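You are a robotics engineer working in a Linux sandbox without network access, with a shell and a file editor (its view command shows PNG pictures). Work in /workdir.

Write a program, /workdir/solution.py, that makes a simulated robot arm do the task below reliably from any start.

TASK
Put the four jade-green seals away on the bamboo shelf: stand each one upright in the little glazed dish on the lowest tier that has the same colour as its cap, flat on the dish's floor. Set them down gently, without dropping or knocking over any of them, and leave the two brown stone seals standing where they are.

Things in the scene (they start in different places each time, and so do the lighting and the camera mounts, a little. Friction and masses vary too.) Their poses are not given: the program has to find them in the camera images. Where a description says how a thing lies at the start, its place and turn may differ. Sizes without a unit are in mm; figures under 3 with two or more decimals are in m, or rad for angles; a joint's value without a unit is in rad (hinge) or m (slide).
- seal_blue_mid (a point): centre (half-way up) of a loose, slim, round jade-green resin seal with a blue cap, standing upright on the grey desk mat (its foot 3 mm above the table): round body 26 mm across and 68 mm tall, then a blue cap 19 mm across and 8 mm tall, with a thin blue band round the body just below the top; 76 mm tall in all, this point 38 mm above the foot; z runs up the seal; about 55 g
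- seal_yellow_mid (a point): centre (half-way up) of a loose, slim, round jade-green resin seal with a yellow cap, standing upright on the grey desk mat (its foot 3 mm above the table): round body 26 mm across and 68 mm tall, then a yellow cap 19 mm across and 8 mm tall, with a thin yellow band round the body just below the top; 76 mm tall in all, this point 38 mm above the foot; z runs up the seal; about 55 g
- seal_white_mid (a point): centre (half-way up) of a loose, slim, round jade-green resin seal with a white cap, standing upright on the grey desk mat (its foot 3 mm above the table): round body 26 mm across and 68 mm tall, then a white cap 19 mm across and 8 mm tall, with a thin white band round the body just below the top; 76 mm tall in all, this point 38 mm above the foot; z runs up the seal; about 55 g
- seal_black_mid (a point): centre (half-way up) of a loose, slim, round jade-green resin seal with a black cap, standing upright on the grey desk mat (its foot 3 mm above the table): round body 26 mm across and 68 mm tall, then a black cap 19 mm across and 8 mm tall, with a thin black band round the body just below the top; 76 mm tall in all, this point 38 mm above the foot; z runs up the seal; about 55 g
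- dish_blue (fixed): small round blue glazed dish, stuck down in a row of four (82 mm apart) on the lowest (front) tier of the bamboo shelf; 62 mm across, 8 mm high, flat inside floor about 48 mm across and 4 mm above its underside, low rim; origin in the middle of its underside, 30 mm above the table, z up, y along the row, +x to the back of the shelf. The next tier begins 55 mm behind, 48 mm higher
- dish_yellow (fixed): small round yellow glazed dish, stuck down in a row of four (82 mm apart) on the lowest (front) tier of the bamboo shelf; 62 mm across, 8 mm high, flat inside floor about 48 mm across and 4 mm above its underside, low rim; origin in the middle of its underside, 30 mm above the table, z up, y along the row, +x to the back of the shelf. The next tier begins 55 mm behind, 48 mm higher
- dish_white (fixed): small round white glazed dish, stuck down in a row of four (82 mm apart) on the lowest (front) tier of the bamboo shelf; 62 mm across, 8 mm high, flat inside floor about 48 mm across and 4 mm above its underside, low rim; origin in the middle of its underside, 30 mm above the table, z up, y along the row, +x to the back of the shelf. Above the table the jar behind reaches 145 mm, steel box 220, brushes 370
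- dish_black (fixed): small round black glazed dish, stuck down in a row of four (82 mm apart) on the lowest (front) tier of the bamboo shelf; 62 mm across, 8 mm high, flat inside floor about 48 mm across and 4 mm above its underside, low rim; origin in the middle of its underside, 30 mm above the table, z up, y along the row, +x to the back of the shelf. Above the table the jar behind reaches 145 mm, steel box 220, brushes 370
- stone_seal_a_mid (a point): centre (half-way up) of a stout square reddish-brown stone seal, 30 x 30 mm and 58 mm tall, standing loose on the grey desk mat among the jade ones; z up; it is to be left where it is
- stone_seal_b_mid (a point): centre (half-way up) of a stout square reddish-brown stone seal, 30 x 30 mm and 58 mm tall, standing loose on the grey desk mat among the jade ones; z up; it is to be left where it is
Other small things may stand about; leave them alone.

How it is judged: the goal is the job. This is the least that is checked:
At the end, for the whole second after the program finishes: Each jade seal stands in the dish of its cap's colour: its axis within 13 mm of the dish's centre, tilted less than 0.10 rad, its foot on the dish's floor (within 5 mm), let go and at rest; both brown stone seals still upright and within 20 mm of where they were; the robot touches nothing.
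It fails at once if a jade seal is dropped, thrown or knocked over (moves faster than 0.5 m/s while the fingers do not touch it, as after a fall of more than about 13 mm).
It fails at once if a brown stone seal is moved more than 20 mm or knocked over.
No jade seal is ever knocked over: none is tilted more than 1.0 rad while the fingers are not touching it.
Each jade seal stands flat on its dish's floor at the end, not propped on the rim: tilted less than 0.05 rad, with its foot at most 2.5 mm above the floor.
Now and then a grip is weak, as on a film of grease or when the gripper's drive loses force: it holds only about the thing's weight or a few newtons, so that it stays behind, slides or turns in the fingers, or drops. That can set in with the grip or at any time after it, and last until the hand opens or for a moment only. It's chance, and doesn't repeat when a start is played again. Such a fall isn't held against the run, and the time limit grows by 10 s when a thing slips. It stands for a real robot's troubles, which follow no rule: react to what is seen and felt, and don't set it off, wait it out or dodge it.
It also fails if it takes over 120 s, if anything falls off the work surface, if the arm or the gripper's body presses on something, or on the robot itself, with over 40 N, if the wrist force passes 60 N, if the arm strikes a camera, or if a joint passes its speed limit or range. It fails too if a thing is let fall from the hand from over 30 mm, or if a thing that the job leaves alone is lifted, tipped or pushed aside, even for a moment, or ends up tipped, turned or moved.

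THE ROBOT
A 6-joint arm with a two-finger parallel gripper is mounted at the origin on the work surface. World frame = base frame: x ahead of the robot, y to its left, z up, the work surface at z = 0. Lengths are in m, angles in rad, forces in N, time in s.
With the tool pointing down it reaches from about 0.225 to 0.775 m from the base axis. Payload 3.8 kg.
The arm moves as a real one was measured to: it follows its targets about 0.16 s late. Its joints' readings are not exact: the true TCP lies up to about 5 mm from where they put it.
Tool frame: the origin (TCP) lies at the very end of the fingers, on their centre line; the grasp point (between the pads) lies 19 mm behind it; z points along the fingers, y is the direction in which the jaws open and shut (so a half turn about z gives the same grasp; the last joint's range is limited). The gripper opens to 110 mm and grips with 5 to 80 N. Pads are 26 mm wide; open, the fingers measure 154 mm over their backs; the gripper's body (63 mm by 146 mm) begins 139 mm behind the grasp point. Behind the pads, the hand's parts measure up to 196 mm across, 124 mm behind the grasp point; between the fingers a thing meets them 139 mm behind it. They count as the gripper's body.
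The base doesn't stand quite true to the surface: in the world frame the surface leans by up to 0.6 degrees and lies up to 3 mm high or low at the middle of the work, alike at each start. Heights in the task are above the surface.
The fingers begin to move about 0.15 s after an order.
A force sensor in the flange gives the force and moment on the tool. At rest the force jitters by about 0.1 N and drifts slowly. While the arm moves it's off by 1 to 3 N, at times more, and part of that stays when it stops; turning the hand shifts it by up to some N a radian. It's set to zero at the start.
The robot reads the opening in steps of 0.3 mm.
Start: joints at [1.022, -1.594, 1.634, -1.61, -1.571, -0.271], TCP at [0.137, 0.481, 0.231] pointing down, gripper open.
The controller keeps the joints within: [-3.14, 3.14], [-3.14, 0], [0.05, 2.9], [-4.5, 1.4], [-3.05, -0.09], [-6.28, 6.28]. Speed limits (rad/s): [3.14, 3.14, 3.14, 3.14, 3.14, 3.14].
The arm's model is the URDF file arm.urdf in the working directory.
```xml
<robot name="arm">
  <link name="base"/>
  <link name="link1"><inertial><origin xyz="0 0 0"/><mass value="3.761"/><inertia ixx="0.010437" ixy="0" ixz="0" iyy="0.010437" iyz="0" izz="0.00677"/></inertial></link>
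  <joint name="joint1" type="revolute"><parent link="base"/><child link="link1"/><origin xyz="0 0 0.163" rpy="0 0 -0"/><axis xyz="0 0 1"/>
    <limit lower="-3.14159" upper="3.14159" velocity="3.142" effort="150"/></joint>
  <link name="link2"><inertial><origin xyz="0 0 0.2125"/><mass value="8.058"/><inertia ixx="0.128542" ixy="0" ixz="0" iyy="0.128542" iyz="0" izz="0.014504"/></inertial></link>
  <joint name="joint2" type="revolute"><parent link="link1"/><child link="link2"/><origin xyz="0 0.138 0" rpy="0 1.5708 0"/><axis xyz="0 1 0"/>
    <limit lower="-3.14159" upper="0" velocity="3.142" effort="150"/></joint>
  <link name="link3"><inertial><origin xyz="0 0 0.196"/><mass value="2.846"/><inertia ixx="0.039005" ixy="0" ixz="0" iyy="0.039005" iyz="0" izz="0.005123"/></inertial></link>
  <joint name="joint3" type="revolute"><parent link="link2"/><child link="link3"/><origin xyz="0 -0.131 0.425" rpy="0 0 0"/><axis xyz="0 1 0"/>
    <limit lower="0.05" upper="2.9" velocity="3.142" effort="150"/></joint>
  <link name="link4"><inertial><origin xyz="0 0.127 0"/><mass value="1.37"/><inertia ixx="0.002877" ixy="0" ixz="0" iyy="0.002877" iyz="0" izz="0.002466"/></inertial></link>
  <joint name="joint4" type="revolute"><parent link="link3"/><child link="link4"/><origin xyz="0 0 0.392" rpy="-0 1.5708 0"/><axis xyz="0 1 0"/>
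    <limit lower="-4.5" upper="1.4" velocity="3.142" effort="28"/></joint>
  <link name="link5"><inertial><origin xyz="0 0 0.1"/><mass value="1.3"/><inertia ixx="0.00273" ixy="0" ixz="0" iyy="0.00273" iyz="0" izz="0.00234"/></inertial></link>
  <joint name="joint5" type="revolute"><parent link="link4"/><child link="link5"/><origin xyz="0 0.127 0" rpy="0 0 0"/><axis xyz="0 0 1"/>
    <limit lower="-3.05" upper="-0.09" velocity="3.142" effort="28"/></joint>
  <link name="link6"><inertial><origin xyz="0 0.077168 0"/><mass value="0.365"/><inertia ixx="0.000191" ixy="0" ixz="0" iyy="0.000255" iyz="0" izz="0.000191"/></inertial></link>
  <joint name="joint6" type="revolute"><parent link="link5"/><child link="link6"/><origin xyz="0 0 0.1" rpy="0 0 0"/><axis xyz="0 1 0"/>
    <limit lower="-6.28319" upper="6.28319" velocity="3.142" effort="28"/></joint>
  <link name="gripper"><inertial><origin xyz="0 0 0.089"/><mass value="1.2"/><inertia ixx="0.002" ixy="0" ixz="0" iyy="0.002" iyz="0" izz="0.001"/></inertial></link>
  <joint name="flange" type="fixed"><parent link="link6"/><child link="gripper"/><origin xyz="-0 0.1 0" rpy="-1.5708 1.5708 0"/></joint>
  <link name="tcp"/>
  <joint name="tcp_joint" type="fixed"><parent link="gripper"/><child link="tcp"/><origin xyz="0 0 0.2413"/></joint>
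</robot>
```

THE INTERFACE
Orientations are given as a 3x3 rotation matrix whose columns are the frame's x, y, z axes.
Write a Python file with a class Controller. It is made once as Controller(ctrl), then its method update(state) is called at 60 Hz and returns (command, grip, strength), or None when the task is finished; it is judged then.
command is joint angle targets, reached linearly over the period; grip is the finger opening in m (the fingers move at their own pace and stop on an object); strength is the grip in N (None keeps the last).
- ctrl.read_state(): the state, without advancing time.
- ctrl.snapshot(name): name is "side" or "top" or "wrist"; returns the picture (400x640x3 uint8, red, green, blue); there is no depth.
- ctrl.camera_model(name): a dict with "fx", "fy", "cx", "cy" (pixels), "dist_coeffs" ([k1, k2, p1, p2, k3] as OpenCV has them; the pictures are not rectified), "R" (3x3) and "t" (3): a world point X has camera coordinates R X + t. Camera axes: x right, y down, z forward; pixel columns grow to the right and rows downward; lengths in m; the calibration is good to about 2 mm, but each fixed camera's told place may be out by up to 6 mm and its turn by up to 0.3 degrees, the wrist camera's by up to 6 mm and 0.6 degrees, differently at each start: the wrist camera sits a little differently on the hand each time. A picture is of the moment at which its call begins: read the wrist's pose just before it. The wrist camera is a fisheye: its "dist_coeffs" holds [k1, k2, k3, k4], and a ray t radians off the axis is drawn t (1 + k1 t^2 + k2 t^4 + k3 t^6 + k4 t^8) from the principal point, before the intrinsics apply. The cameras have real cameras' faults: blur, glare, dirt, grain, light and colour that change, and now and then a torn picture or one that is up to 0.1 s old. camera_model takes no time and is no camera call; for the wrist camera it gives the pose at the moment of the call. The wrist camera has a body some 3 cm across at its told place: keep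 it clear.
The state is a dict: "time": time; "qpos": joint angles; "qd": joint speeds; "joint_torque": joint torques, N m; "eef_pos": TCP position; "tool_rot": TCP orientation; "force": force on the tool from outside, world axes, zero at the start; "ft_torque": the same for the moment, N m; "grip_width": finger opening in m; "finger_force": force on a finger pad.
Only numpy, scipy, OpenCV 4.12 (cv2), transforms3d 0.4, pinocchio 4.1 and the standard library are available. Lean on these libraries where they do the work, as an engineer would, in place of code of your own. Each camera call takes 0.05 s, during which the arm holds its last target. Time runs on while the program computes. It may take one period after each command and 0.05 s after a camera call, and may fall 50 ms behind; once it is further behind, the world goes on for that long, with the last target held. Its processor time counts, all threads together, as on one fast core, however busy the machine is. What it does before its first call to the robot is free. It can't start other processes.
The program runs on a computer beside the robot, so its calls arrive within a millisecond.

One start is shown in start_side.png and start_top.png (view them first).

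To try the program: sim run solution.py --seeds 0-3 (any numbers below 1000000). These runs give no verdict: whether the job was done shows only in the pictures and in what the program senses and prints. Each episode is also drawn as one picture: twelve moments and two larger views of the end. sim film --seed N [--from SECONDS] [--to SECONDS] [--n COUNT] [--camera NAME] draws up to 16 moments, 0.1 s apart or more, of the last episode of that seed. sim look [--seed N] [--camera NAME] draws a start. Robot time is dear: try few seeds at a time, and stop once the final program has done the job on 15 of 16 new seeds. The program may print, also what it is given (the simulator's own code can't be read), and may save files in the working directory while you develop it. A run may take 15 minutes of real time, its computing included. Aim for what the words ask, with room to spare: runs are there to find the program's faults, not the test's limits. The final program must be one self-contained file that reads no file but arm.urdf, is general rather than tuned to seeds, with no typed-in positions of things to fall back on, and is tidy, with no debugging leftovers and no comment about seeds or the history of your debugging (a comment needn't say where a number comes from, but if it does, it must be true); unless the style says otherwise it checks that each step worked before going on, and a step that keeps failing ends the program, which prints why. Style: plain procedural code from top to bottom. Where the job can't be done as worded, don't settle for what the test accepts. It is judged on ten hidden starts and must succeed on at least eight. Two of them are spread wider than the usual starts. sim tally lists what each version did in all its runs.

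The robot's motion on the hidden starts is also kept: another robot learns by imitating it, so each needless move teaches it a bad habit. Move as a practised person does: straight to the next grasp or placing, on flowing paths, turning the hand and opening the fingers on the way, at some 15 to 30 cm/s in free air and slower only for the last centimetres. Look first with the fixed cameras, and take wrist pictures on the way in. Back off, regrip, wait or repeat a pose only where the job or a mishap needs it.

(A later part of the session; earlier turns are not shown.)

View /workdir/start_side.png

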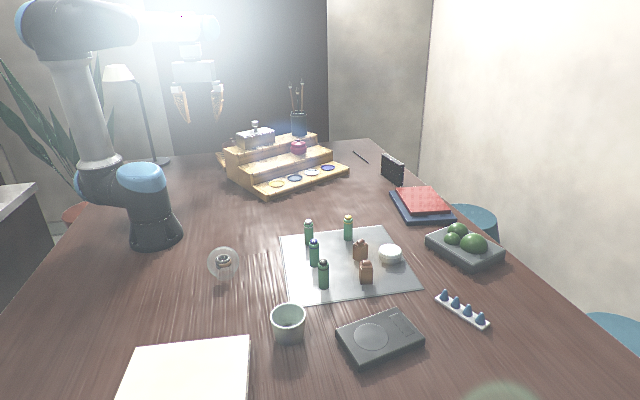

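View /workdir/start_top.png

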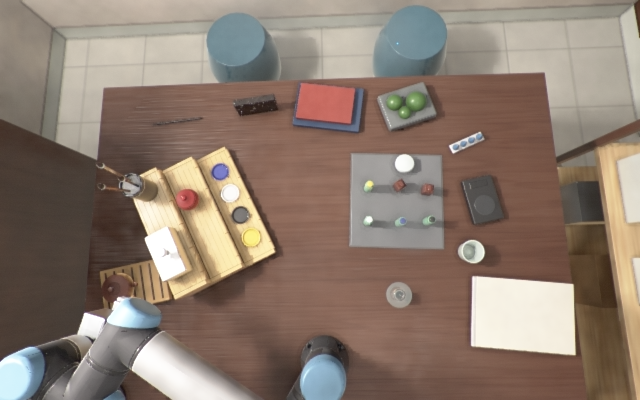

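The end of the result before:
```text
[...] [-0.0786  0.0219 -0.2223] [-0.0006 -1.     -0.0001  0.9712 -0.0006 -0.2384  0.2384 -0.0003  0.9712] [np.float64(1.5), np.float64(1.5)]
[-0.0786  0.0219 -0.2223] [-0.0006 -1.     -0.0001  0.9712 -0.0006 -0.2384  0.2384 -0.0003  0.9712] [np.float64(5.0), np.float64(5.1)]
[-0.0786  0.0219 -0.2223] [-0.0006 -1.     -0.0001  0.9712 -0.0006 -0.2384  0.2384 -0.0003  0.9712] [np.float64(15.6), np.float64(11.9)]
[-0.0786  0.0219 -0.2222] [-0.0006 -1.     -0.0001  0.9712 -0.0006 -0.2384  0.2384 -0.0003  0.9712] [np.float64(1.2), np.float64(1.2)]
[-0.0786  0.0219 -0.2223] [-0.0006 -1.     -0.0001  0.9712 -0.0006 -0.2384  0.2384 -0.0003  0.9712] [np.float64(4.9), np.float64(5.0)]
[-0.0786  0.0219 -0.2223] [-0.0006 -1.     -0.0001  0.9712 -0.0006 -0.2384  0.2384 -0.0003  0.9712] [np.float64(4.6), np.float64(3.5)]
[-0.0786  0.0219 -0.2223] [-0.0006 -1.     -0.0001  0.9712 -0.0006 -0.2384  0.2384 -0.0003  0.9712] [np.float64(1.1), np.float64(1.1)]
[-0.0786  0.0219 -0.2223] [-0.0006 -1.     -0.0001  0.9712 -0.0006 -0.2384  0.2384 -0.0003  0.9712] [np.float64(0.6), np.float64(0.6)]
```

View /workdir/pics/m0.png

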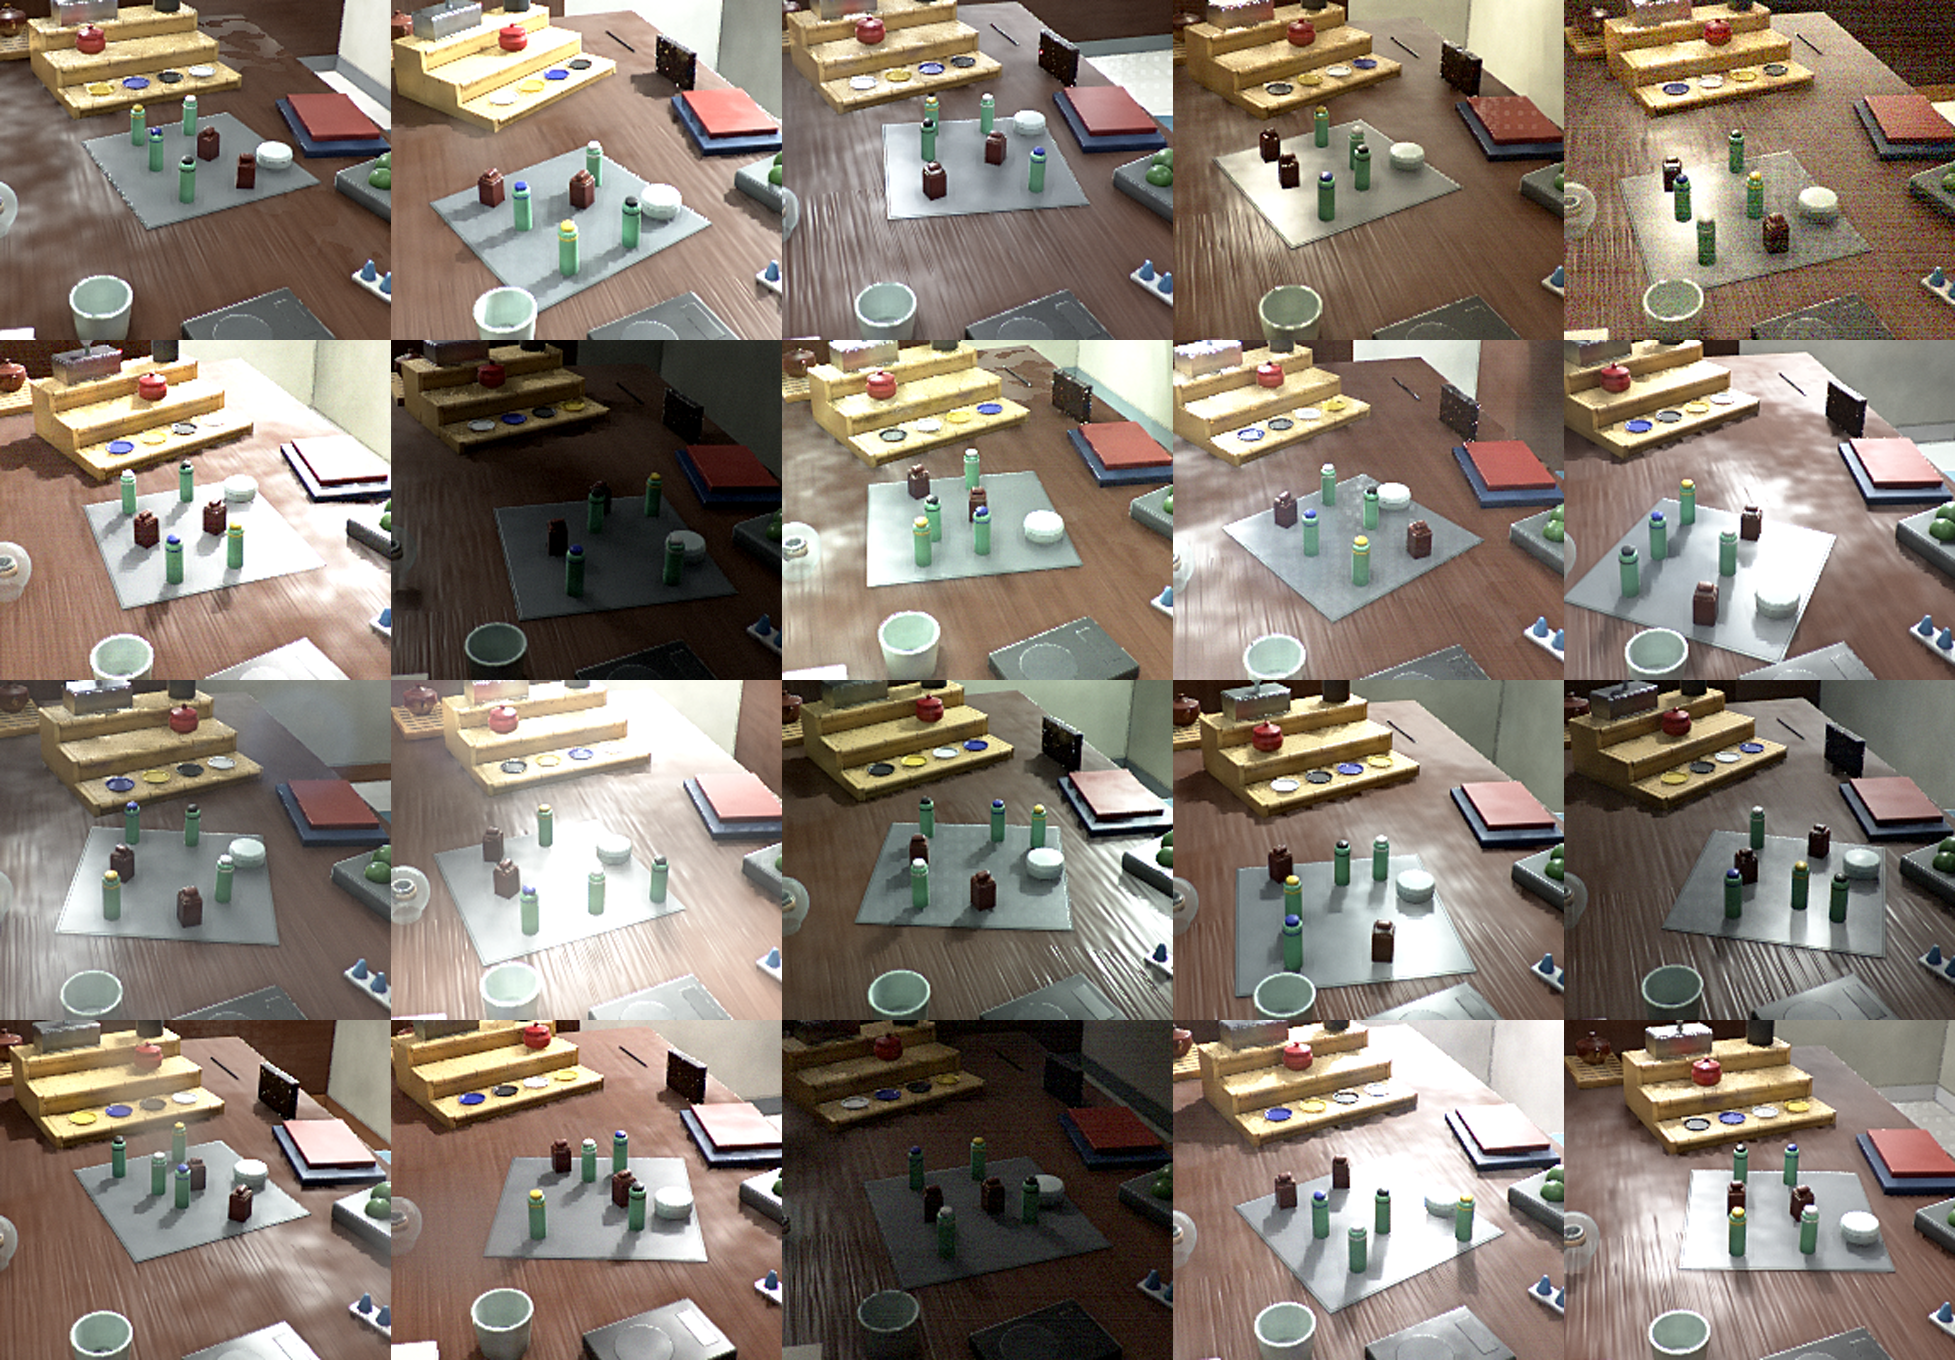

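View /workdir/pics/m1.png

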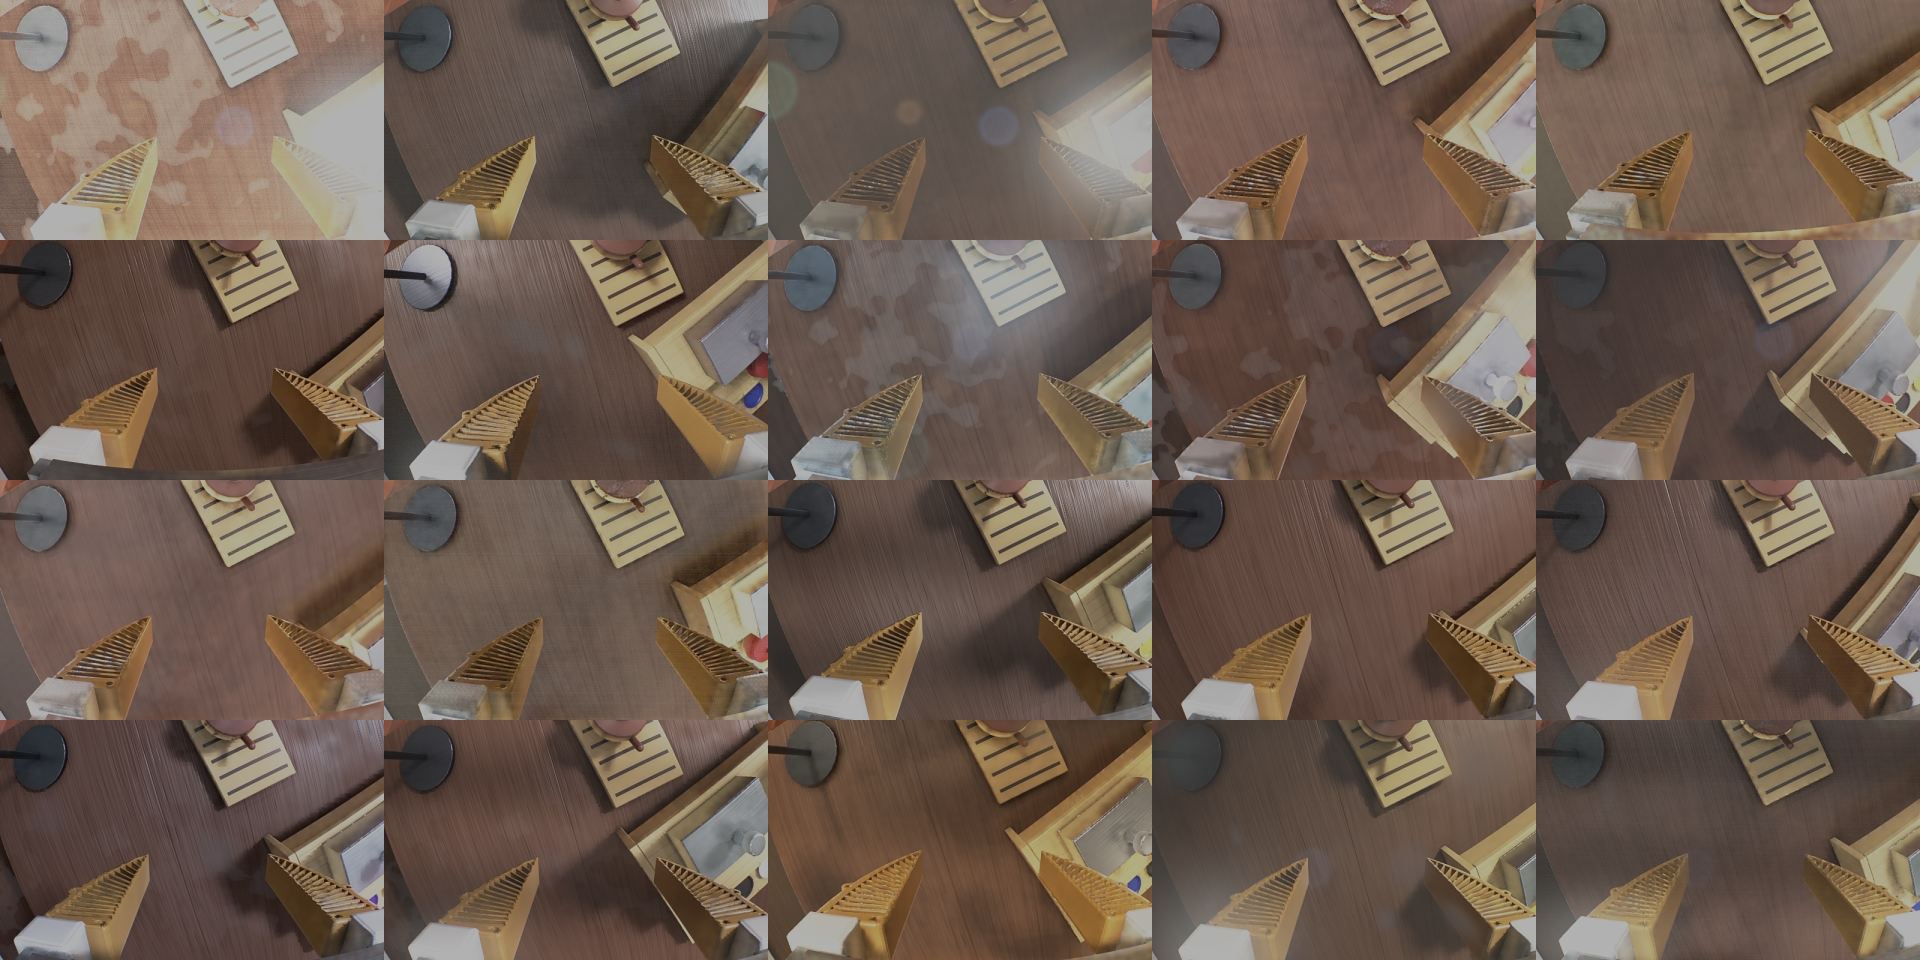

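```bash
cd /workdir; cat > dev/p1.py <<'E'
import pickle,numpy as np,cv2,time,itertools
from scipy import ndimage
cv2.setNumThreads(1)
def project(cam,P):
    C=P@cam['R'].T+cam['t']; d=cam['dist_coeffs']
    x,y=C[...,0]/C[...,2],C[...,1]/C[...,2]; r2=x*x+y*y
    k=1+r2*(d[0]+r2*(d[1]+r2*d[4]))
    u=x*k+2*d[2]*x*y+d[3]*(r2+2*x*x); v=y*k+d[2]*(r2+2*y*y)+2*d[3]*x*y
    return np.stack([u*cam['fx']+cam['cx'],v*cam['fy']+cam['cy']],-1)
xs=np.arange(0.1,0.8,0.002);ys=np.arange(-0.5,0.6,0.002)
def warp(img,cam,z):
    X,Y=np.meshgrid(xs,ys,indexing='ij'); uv=project(cam,np.stack([X,Y,X*0+z],-1)).astype(np.float32)
    return cv2.remap(img,uv,None,cv2.INTER_LINEAR)
if __name__=='__main__':
  out=[]
  for i in (0,4,6,9,11,17):
    d=pickle.load(open(f'data/s{i}.pkl','rb')); row=[]
    for n in ('top','side'):
        im=np.mean(d[n],0).astype(np.float32)
        L=np.log(cv2.GaussianBlur(im,(0,0),0.7)+12)
        g=L[...,1]-0.7*L[...,0]-.3*L[...,2]
        c=(slice(120,290),slice(300,480)) if n=='top' else (slice(150,320),slice(240,420))
        row+=[cv2.resize(im[c],None,fx=1.8,fy=1.8),cv2.resize(np.dstack([np.clip(128+g[c]*400,0,255)]*3),None,fx=1.8,fy=1.8)]
        r=L[...,0]-L[...,1]
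        row+=[cv2.resize(np.dstack([np.clip(128+r[c]*300,0,255)]*3),None,fx=1.8,fy=1.8)]
    out.append(np.hstack(row))
  cv2.imwrite('pics/m0.png',np.vstack(out)[...,::-1])
  d=pickle.load(open(f'data/s3.pkl','rb'))
  cv2.imwrite('pics/m1.png',cv2.resize(warp(d['top'][0],d['top_m'],0.035)[::-1,::-1,::-1],None,fx=2,fy=2))
E
python dev/p1.py
```

View /workdir/pics/m0.png

View /workdir/pics/m1.png

```text
[ WARN:0@0.672] global loadsave.cpp:1063 imwrite_ Unsupported depth image for selected encoder is fallbacked to CV_8U.
```

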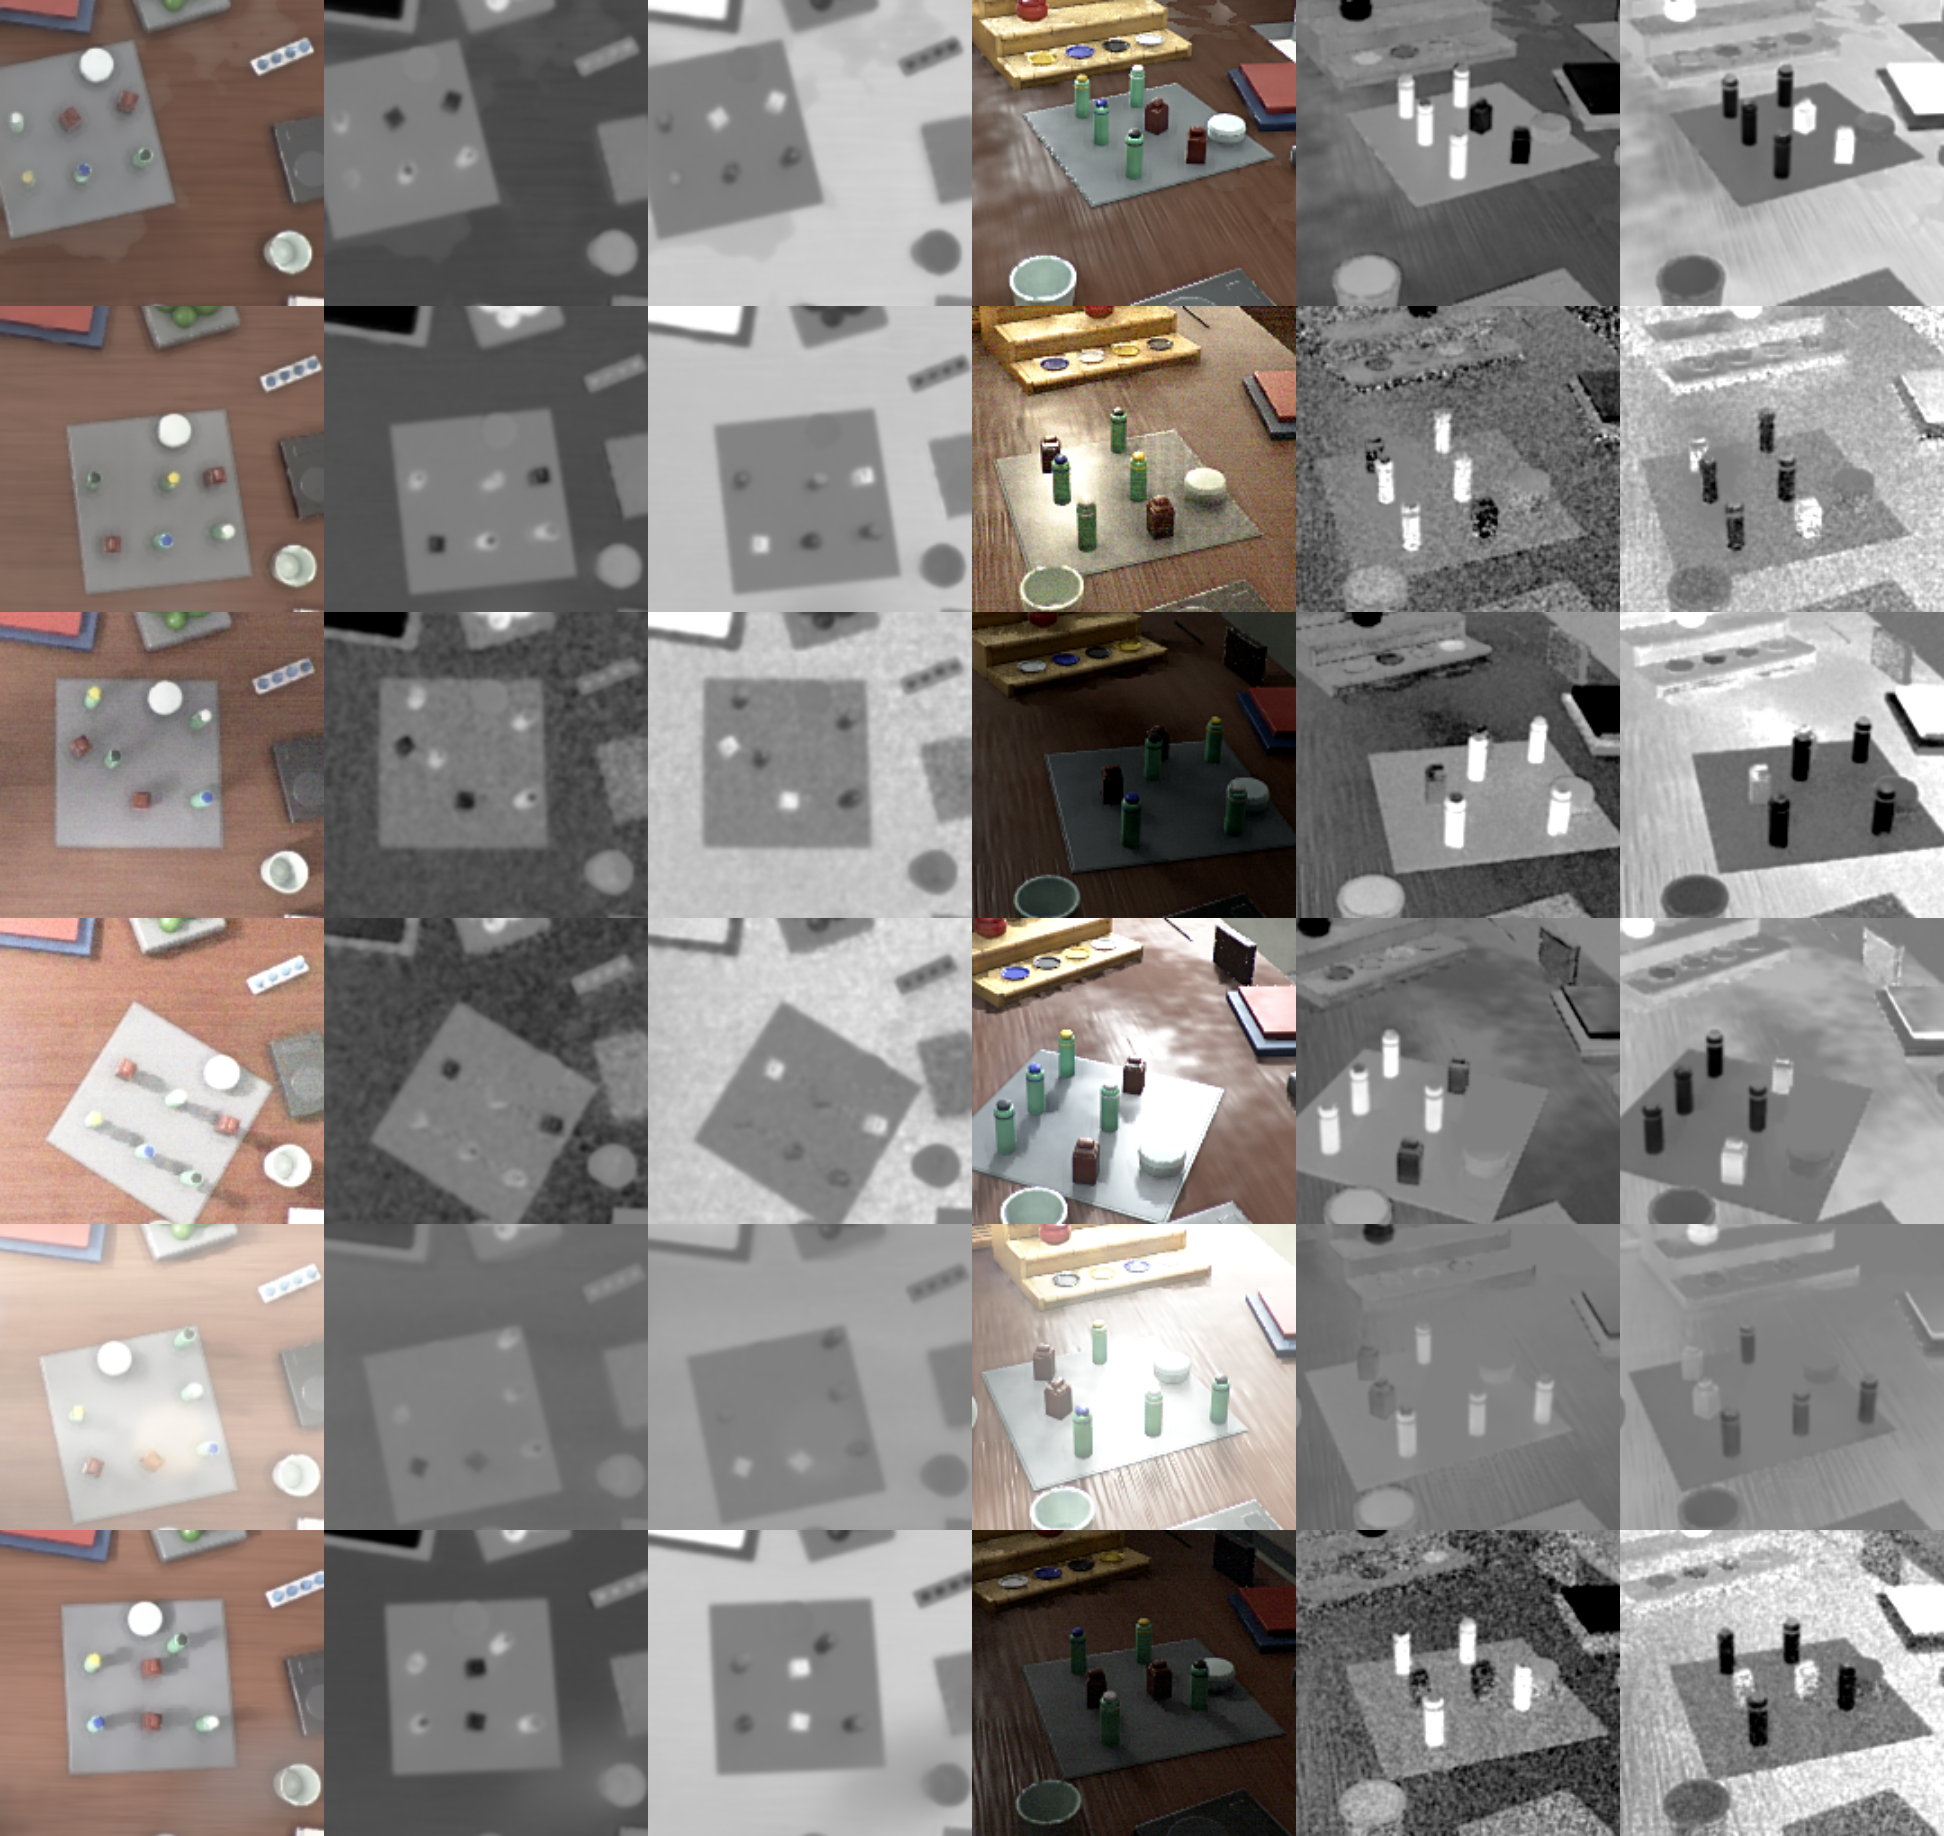

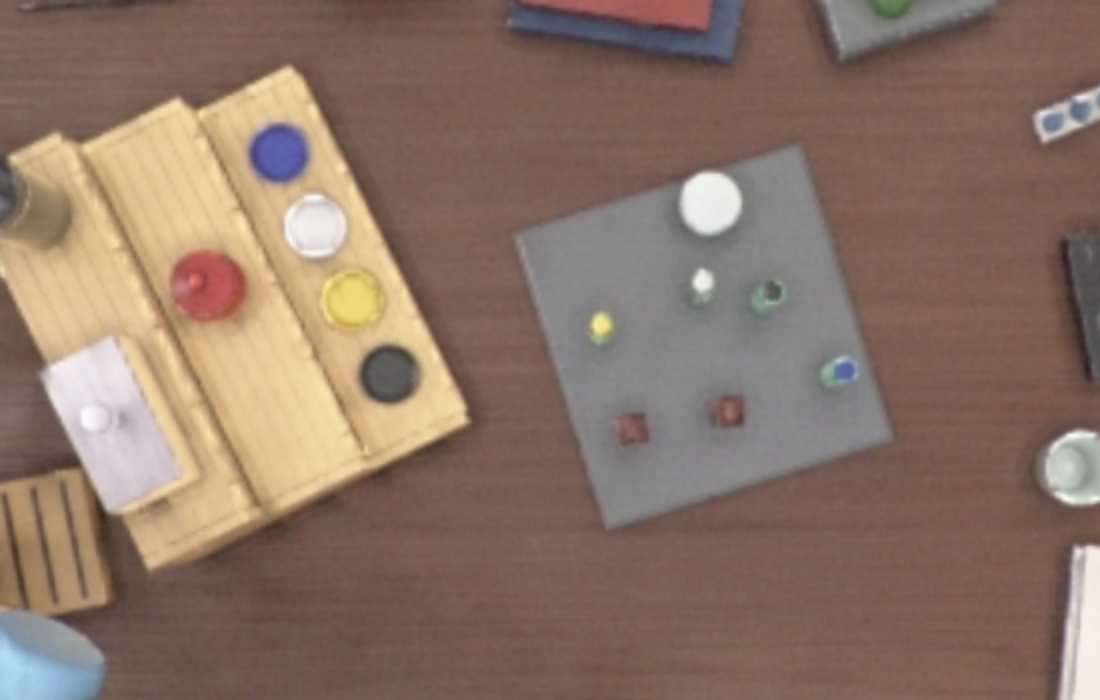

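```bash
cd /workdir; cat > dev/a_head.py <<'E'
"""Stand the four jade seals in the dishes of their caps' colours."""
import itertools

import cv2
import numpy as np
import pinocchio as pin
from scipy.optimize import least_squares, linear_sum_assignment
from scipy.spatial.transform import Rotation

cv2.setNumThreads(1)

# The things (m).
COLOURS = ("blue", "yellow", "white", "black")
MAT_Z = 0.003
SEAL_R, BODY_H, CAP_R, SEAL_H = 0.013, 0.068, 0.0095, 0.076
STONE_R, STONE_H = 0.021, 0.058
DISH_R, DISH_PITCH, DISH_FLOOR_Z, DISH_RIM_Z = 0.031, 0.082, 0.034, 0.038

# The plan view that the fixed cameras' pictures are mapped onto.
CELL = 0.003
PLAN = np.stack(np.meshgrid(np.arange(0.0, 0.81, CELL), np.arange(-0.66, 0.66, CELL), indexing="ij"), -1)
IN_REACH = np.abs(np.linalg.norm(PLAN, axis=-1) - 0.5) < 0.3


class Failure(Exception):
    """A step that cannot be made to work."""


# ---------------------------------------------------------------- pictures

def at_height(xy, z):
    xy = np.asarray(xy, float)
    shape = np.broadcast_shapes(xy.shape[:-1], np.shape(z))
    return np.concatenate([np.broadcast_to(xy, shape + (2,)), np.broadcast_to(z, shape)[..., None]], -1)


def heading(angle):
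    return np.stack([np.cos(angle), np.sin(angle)], -1)


def circle(count):
    return heading(np.arange(count) * 2 * np.pi / count)


def disc(radius):
    size = 2 * round(radius / CELL) + 1
    return cv2.getStructuringElement(cv2.MORPH_ELLIPSE, (size, size))


def project(cam, points):
    """Pixels of world points; written out because OpenCV's version is slow on large arrays."""
    c = (points @ cam["R"].T + cam["t"]).astype(np.float32)
    k = np.float32(cam["dist_coeffs"])
    if len(k) == 4:
        r = np.hypot(c[..., 0], c[..., 1]) + np.float32(1e-9)
        t = np.arctan2(r, c[..., 2])
        t2 = t * t
        scale = t * (1 + t2 * (k[0] + t2 * (k[1] + t2 * (k[2] + t2 * k[3])))) / r
        u, v = c[..., 0] * scale, c[..., 1] * scale
    else:
        x, y = c[..., 0] / c[..., 2], c[..., 1] / c[..., 2]
        r2 = np.minimum(x * x + y * y, 1.5)
        scale = 1 + r2 * (k[0] + r2 * (k[1] + r2 * k[4]))
        u = x * scale + 2 * k[2] * x * y + k[3] * (r2 + 2 * x * x)
        v = y * scale + 2 * k[3] * x * y + k[2] * (r2 + 2 * y * y)
    return np.stack([u * cam["fx"] + cam["cx"], v * cam["fy"] + cam["cy"]], -1).astype(np.float32)


def lookup(image, pixels):
    values = cv2.remap(image, pixels.reshape(len(pixels), -1, 2), None, cv2.INTER_LINEAR,
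                       borderMode=cv2.BORDER_REPLICATE)
    return values.reshape(pixels.shape[:-1] + image.shape[2:])


def sample(image, cam, points):
    return lookup(image, project(cam, points))


def camera_place(cam):
    return -cam["R"].T @ cam["t"]


def log_colour(picture, blur):
    """Logarithmic colour, in which a change of the light is only an offset."""
    smooth = cv2.GaussianBlur(picture.astype(np.float32), (0, 0), blur)
    return cv2.log(smooth + np.float32(4 + 0.12 * smooth[::8, ::8].mean()))


def greenness(colour):
    return colour @ np.float32([-0.7, 1.0, -0.3])


def redness(colour):
    return colour @ np.float32([1.0, -1.0, 0.0])


def peaks(score, count, spacing):
    """Plan positions and heights of the best separate maxima of a plan-view score."""
    score, found = score.astype(np.float32), []
    for _ in range(count):
        i, j = np.unravel_index(score.argmax(), score.shape)
        found.append((PLAN[i, j], score[i, j]))
        cv2.circle(score, (int(j), int(i)), round(spacing / CELL), -1e6, -1)
    return found


# ---------------------------------------------------------------- fixed cameras

def find_mat(plan):
    """Mask of the wide grey areas on the brown table."""
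    red = cv2.blur(redness(plan), (3, 3))
    grey = np.uint8(red < np.percentile(red[IN_REACH], [5, 60]).mean())
    grey = cv2.morphologyEx(grey, cv2.MORPH_CLOSE, disc(0.024))
    core = cv2.distanceTransform(grey, cv2.DIST_L2, 5) * CELL > 0.085
    near_core = cv2.distanceTransform(np.uint8(~core), cv2.DIST_L2, 5) * CELL < 0.11
    return near_core & (cv2.dilate(grey, disc(0.009)) > 0) & IN_REACH


def find_seals(top, side, mat):
    """Places of the four upright jade seals: green columns from the side, small spots from above."""
    colour, cam = side
    places = PLAN[mat]
    if len(places) == 0:
        raise Failure("the desk mat is not in view")
    green = greenness(colour)
    green = green - np.median(sample(green, cam, at_height(places[:, None], MAT_Z)))
    column = project(cam, at_height(places[:, None], MAT_Z + np.linspace(0.0, BODY_H, 10)))
    level = np.sort(np.median(lookup(green, column), 1))[-40]
    if level < 0.04:
        raise Failure("no jade seals are in view")
    radius = SEAL_R * cam["fx"] / np.linalg.norm(at_height(places, MAT_Z) - camera_place(cam), axis=1)
    across = np.float32([[-0.7, 0], [0, 0], [0.7, 0]])
    body = column[:, :, None] + np.float32(radius)[:, None, None, None] * across

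    plan = sample(top[0], top[1], at_height(PLAN, MAT_Z + BODY_H))
    eight_bit = np.uint8(np.clip((plan - 1.5) * 60, 0, 255))
    change = plan - 1.5 - cv2.medianBlur(eight_bit, 21).astype(np.float32) / 60
    light = change.mean(-1)
    spots = np.linalg.norm(change - light[..., None], axis=-1) + 0.25 * np.abs(light)
    spots = cv2.GaussianBlur(spots + 1.5 * greenness(change), (0, 0), 2.0)
    spots = np.clip(spots / np.percentile(spots[mat], 98.5), 0, 1.5)
    support = cv2.dilate(spots, disc(0.015))[mat].clip(0, 0.7)

    # Each seal in turn is put where it explains most of the green that the others leave.
    evidence = np.clip(2 * green / level, 0, 1.6) - 0.8
    chosen, gains = {}, {}
    for turn in range(12):
        left, free = evidence.copy(), np.ones(len(places), bool)
        for other, index in chosen.items():
            if other != turn % 4:
                ends = np.int32(np.round(column[index, [0, -1]]))
                cv2.line(left, tuple(ends[0]), tuple(ends[1]), 0.0, round(2 * radius[index]))
                free &= np.linalg.norm(places - places[index], axis=1) > 0.042
        gain = lookup(left, body).mean((1, 2))
        chosen[turn % 4] = np.argmax(np.where(free, gain + 0.5 * support, -9))
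        gains[turn % 4] = gain[chosen[turn % 4]]
    from_side = places[list(chosen.values())]

    # The view from above is the better measure of place.
    shifts = square_grid(0.024, 0.002)
    fit = lookup(spots, plan_pixels(from_side + shifts[:, None])).sum(1)
    from_top = from_side + shifts[np.argmax(fit - 500 * (shifts ** 2).sum(1))]
    shifts = square_grid(0.012, 0.001)
    fit = lookup(spots, plan_pixels(from_top + shifts[:, None]))
    from_top = from_top + shifts[np.argmax(fit - 2000 * (shifts ** 2).sum(1)[:, None], 0)]
    print("gains", np.round(list(gains.values()), 2), level)
    return from_top, from_side


def square_grid(half, step):
    ticks = np.arange(-half, half + step / 2, step)
    return np.stack(np.meshgrid(ticks, ticks, indexing="ij"), -1).reshape(-1, 2)


def plan_pixels(xy):
    return np.float32((xy - PLAN[0, 0])[..., ::-1] / CELL)


def find_stones(top, mat, seals):
    """Places of the two reddish-brown stone seals on the mat."""
    red = redness(sample(*top, at_height(PLAN, 0.7 * STONE_H)))
    around = np.sort([np.roll(red, np.int32(np.round(step * 0.033 / CELL)), (0, 1)) for step in circle(8)], 0)[5]
    score = cv2.blur(red, (7, 7)) - around
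    near = np.linalg.norm(PLAN - seals.mean(0), axis=-1) < 0.3
    found = peaks(np.where(mat & near, score, -1), 3, 0.04)
    print("stones", [round(float(f[1]), 2) for f in found])
    return np.array([place for place, _ in found[:2]])


def colour_scores(contrast):
    """How well a log-colour contrast against the bamboo suits each of COLOURS."""
    light = contrast[..., :2].mean(-1)
    blue = contrast[..., 2] - light
    return np.stack([np.minimum(blue - 0.3 * np.abs(light), -2 * light),
                     -blue - np.abs(light),
                     blue - 3 * np.maximum(-light - 0.05, 0),
                     -light - np.maximum(blue - 0.3, 0) * 0.7], -1)


def find_dishes(top, side):
    """Centres of the dishes, in the order of COLOURS: the row of four that suits both views best."""
    maps = []
    for view, slack in ((top, 0.0), (side, 0.009)):
        plan = cv2.blur(sample(*view, at_height(PLAN, DISH_FLOOR_Z)), (3, 3))
        ring = np.sort([np.roll(plan, np.int32(np.round(step * 0.041 / CELL)), (0, 1)) for step in circle(8)], 0)
        around = ring[3:6].mean(0)
        score = colour_scores(cv2.blur(plan, (13, 13)) - around)
        score = np.sign(score) * np.sqrt(np.abs(score) + 0.02) - np.sign(score) * np.sqrt(0.02)
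        maps.append(cv2.dilate(np.float32(score), disc(slack)))
    score = maps[0] + 0.6 * maps[1]
    angles = np.radians(np.arange(0, 180, 1.0))
    orders = np.array(list(itertools.permutations(range(4))))
    best, rows = (-np.inf, None), []
    for blue, _ in peaks(np.where(IN_REACH, score[..., 0], -9), 5, 0.05):
        for shift in square_grid(0.003, 0.003):
            line = blue + shift + heading(angles)[:, None] * DISH_PITCH * np.arange(-3, 4)[:, None]
            slots = orders - orders[:, :1] + 3
            fit = lookup(score, plan_pixels(line))[:, slots, np.arange(4)].sum(-1)
            angle, order = np.unravel_index(fit.argmax(), fit.shape)
            if fit.max() > best[0]:
                best = (fit.max(), line[angle, slots[order]], np.sort(fit.max(0))[-2])
    print("dishes", round(best[0], 2), round(best[2], 2), lookup(score, plan_pixels(best[1][None]))[0].diagonal().round(2))
    return best[1]
E
cat > dev/t1.py <<'E'
import sys,pickle,time; sys.path.insert(0,'dev')
from a_head import *
out=[]
seeds=range(int(sys.argv[1]),int(sys.argv[2]))
for i in seeds:
    d=pickle.load(open(f'data/s{i}.pkl','rb')); print('--',i); t=time.time()
    top,side=[(log_colour(np.median(d[n],0),0.7),d[n+'_m']) for n in ('top','side')]
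    mat=find_mat(sample(*top,at_height(PLAN,MAT_Z)))
    s,ss=find_seals(top,side,mat); st=find_stones(top,mat,s); t1=time.time(); di=find_dishes(top,side)
    print('time',round(t1-t,2),round(time.time()-t1,2),((s-ss)*1000).round().ravel())
    im=sample(d['top'][0],top[1],at_height(PLAN,0.05)).copy(); im[~mat]=im[~mat]*0.7
    im=cv2.resize(im,None,fx=2,fy=2)
    P=lambda p: tuple(np.int32(plan_pixels(p)*2+1))
    for p in s: cv2.circle(im,P(p),12,(0,255,0),1)
    for p in st: cv2.circle(im,P(p),14,(255,0,0),1)
    for p,c in zip(di,[(0,0,255),(255,200,0),(255,255,255),(0,0,0)]): cv2.circle(im,P(p),26,c,2)
    out.append(im[::-1,::-1][60:400,180:720].copy())
while len(out)%4: out.append(out[0]*0)
cv2.imwrite('pics/m0.png',np.vstack([np.hstack(out[k:k+4]) for k in range(0,len(out),4)])[...,::-1])
E
python dev/t1.py 0 20
```

View /workdir/pics/m0.png

```text
-- 0
gains [0.7  0.69 0.62 0.6 ] 0.32480514
stones [0.24, 0.23, 0.17]
dishes 3.35 2.71 [0.98 0.59 0.68 1.1 ]
time 0.29 0.15 [-3. 14.  0. 15.  0.  9.  6.  9.]
-- 1
gains [0.7  0.66 0.64 0.1 ] 0.34340638
stones [0.25, 0.24, 0.02]
dishes 2.64 2.16 [0.81 0.5  0.43 0.89]
time 0.31 0.11 [-12.  30. -12.  24. -12.  27. -21.  18.]
-- 2
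gains [0.66 0.36 0.55 0.26] 0.30900913
stones [0.28, 0.27, 0.22]
dishes 3.23 2.57 [0.93 0.52 0.63 1.15]
time 0.25 0.11 [ -9.   6. -10.   0. -10.   1.  -8.   2.]
-- 3
gains [0.33 0.62 0.62 0.2 ] 0.29885757
stones [0.26, 0.25, 0.03]
dishes 3.31 2.65 [0.95 0.57 0.68 1.12]
time 0.26 0.11 [-8.  9. -3. 12. -6. 12. -6. 13.]
-- 4
gains [0.63 0.58 0.49 0.43] 0.3128022
stones [0.24, 0.24, 0.03]
dishes 3.18 2.63 [0.9  0.51 0.68 1.09]
time 0.25 0.14 [-4. 14. -6. 12.  0. 15. -6. 19.]
-- 5
gains [0.64 0.63 0.62 0.61] 0.2990156
stones [0.26, 0.25, 0.03]
dishes 1.89 1.66 [0.73 0.28 0.31 0.57]
time 0.27 0.11 [-3.  3. -3. 10. -8.  0. -5.  3.]
-- 6
gains [0.61 0.57 0.55 0.51] 0.619405
stones [0.29, 0.25, 0.03]
dishes 3.7 3.14 [1.16 0.57 0.73 1.25]
time 0.25 0.11 [-12.   3.  -6.   9.  -8.   3. -12.  10.]
-- 7
gains [0.66 0.56 0.52 0.51] 0.3122626
stones [0.28, 0.27, 0.01]
dishes 3.24 2.8 [1.03 0.53 0.65 1.03]
time 0.32 0.11 [ 0. 12.  0.  9. -3.  3.  3.  6.]
-- 8
gains [0.68 0.6  0.58 0.57] 0.28738075
stones [0.29, 0.27, 0.05]
dishes 3.15 2.33 [0.87 0.56 0.67 1.05]
time 0.28 0.1 [-3. 12.  0.  9.  0.  9.  0. 12.]
-- 9
Traceback (most recent call last):
  File "/workdir/dev/t1.py", line 9, in <module>
    s,ss=find_seals(top,side,mat); st=find_stones(top,mat,s); t1=time.time(); di=find_dishes(top,side)
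         ~~~~~~~~~~^^^^^^^^^^^^^^
  File "/workdir/dev/a_head.py", line 126, in find_seals
    green = green - np.median(sample(green, cam, at_height(places[:, None], MAT_Z)))
                              ~~~~~~^^^^^^^^^^^^^^^^^^^^^^^^^^^^^^^^^^^^^^^^^^^^^^^
  File "/workdir/dev/a_head.py", line 76, in sample
    return lookup(image, project(cam, points))
  File "/workdir/dev/a_head.py", line 70, in lookup
    values = cv2.remap(image, pixels.reshape(len(pixels), -1, 2), None, cv2.INTER_LINEAR,
cv2.error: OpenCV(4.12.0) /io/opencv/modules/imgproc/src/imgwarp.cpp:1713: error: (-215:Assertion failed) dst.cols < SHRT_MAX && dst.rows < SHRT_MAX && src.cols < SHRT_MAX && src.rows < SHRT_MAX in function 'remap'
```

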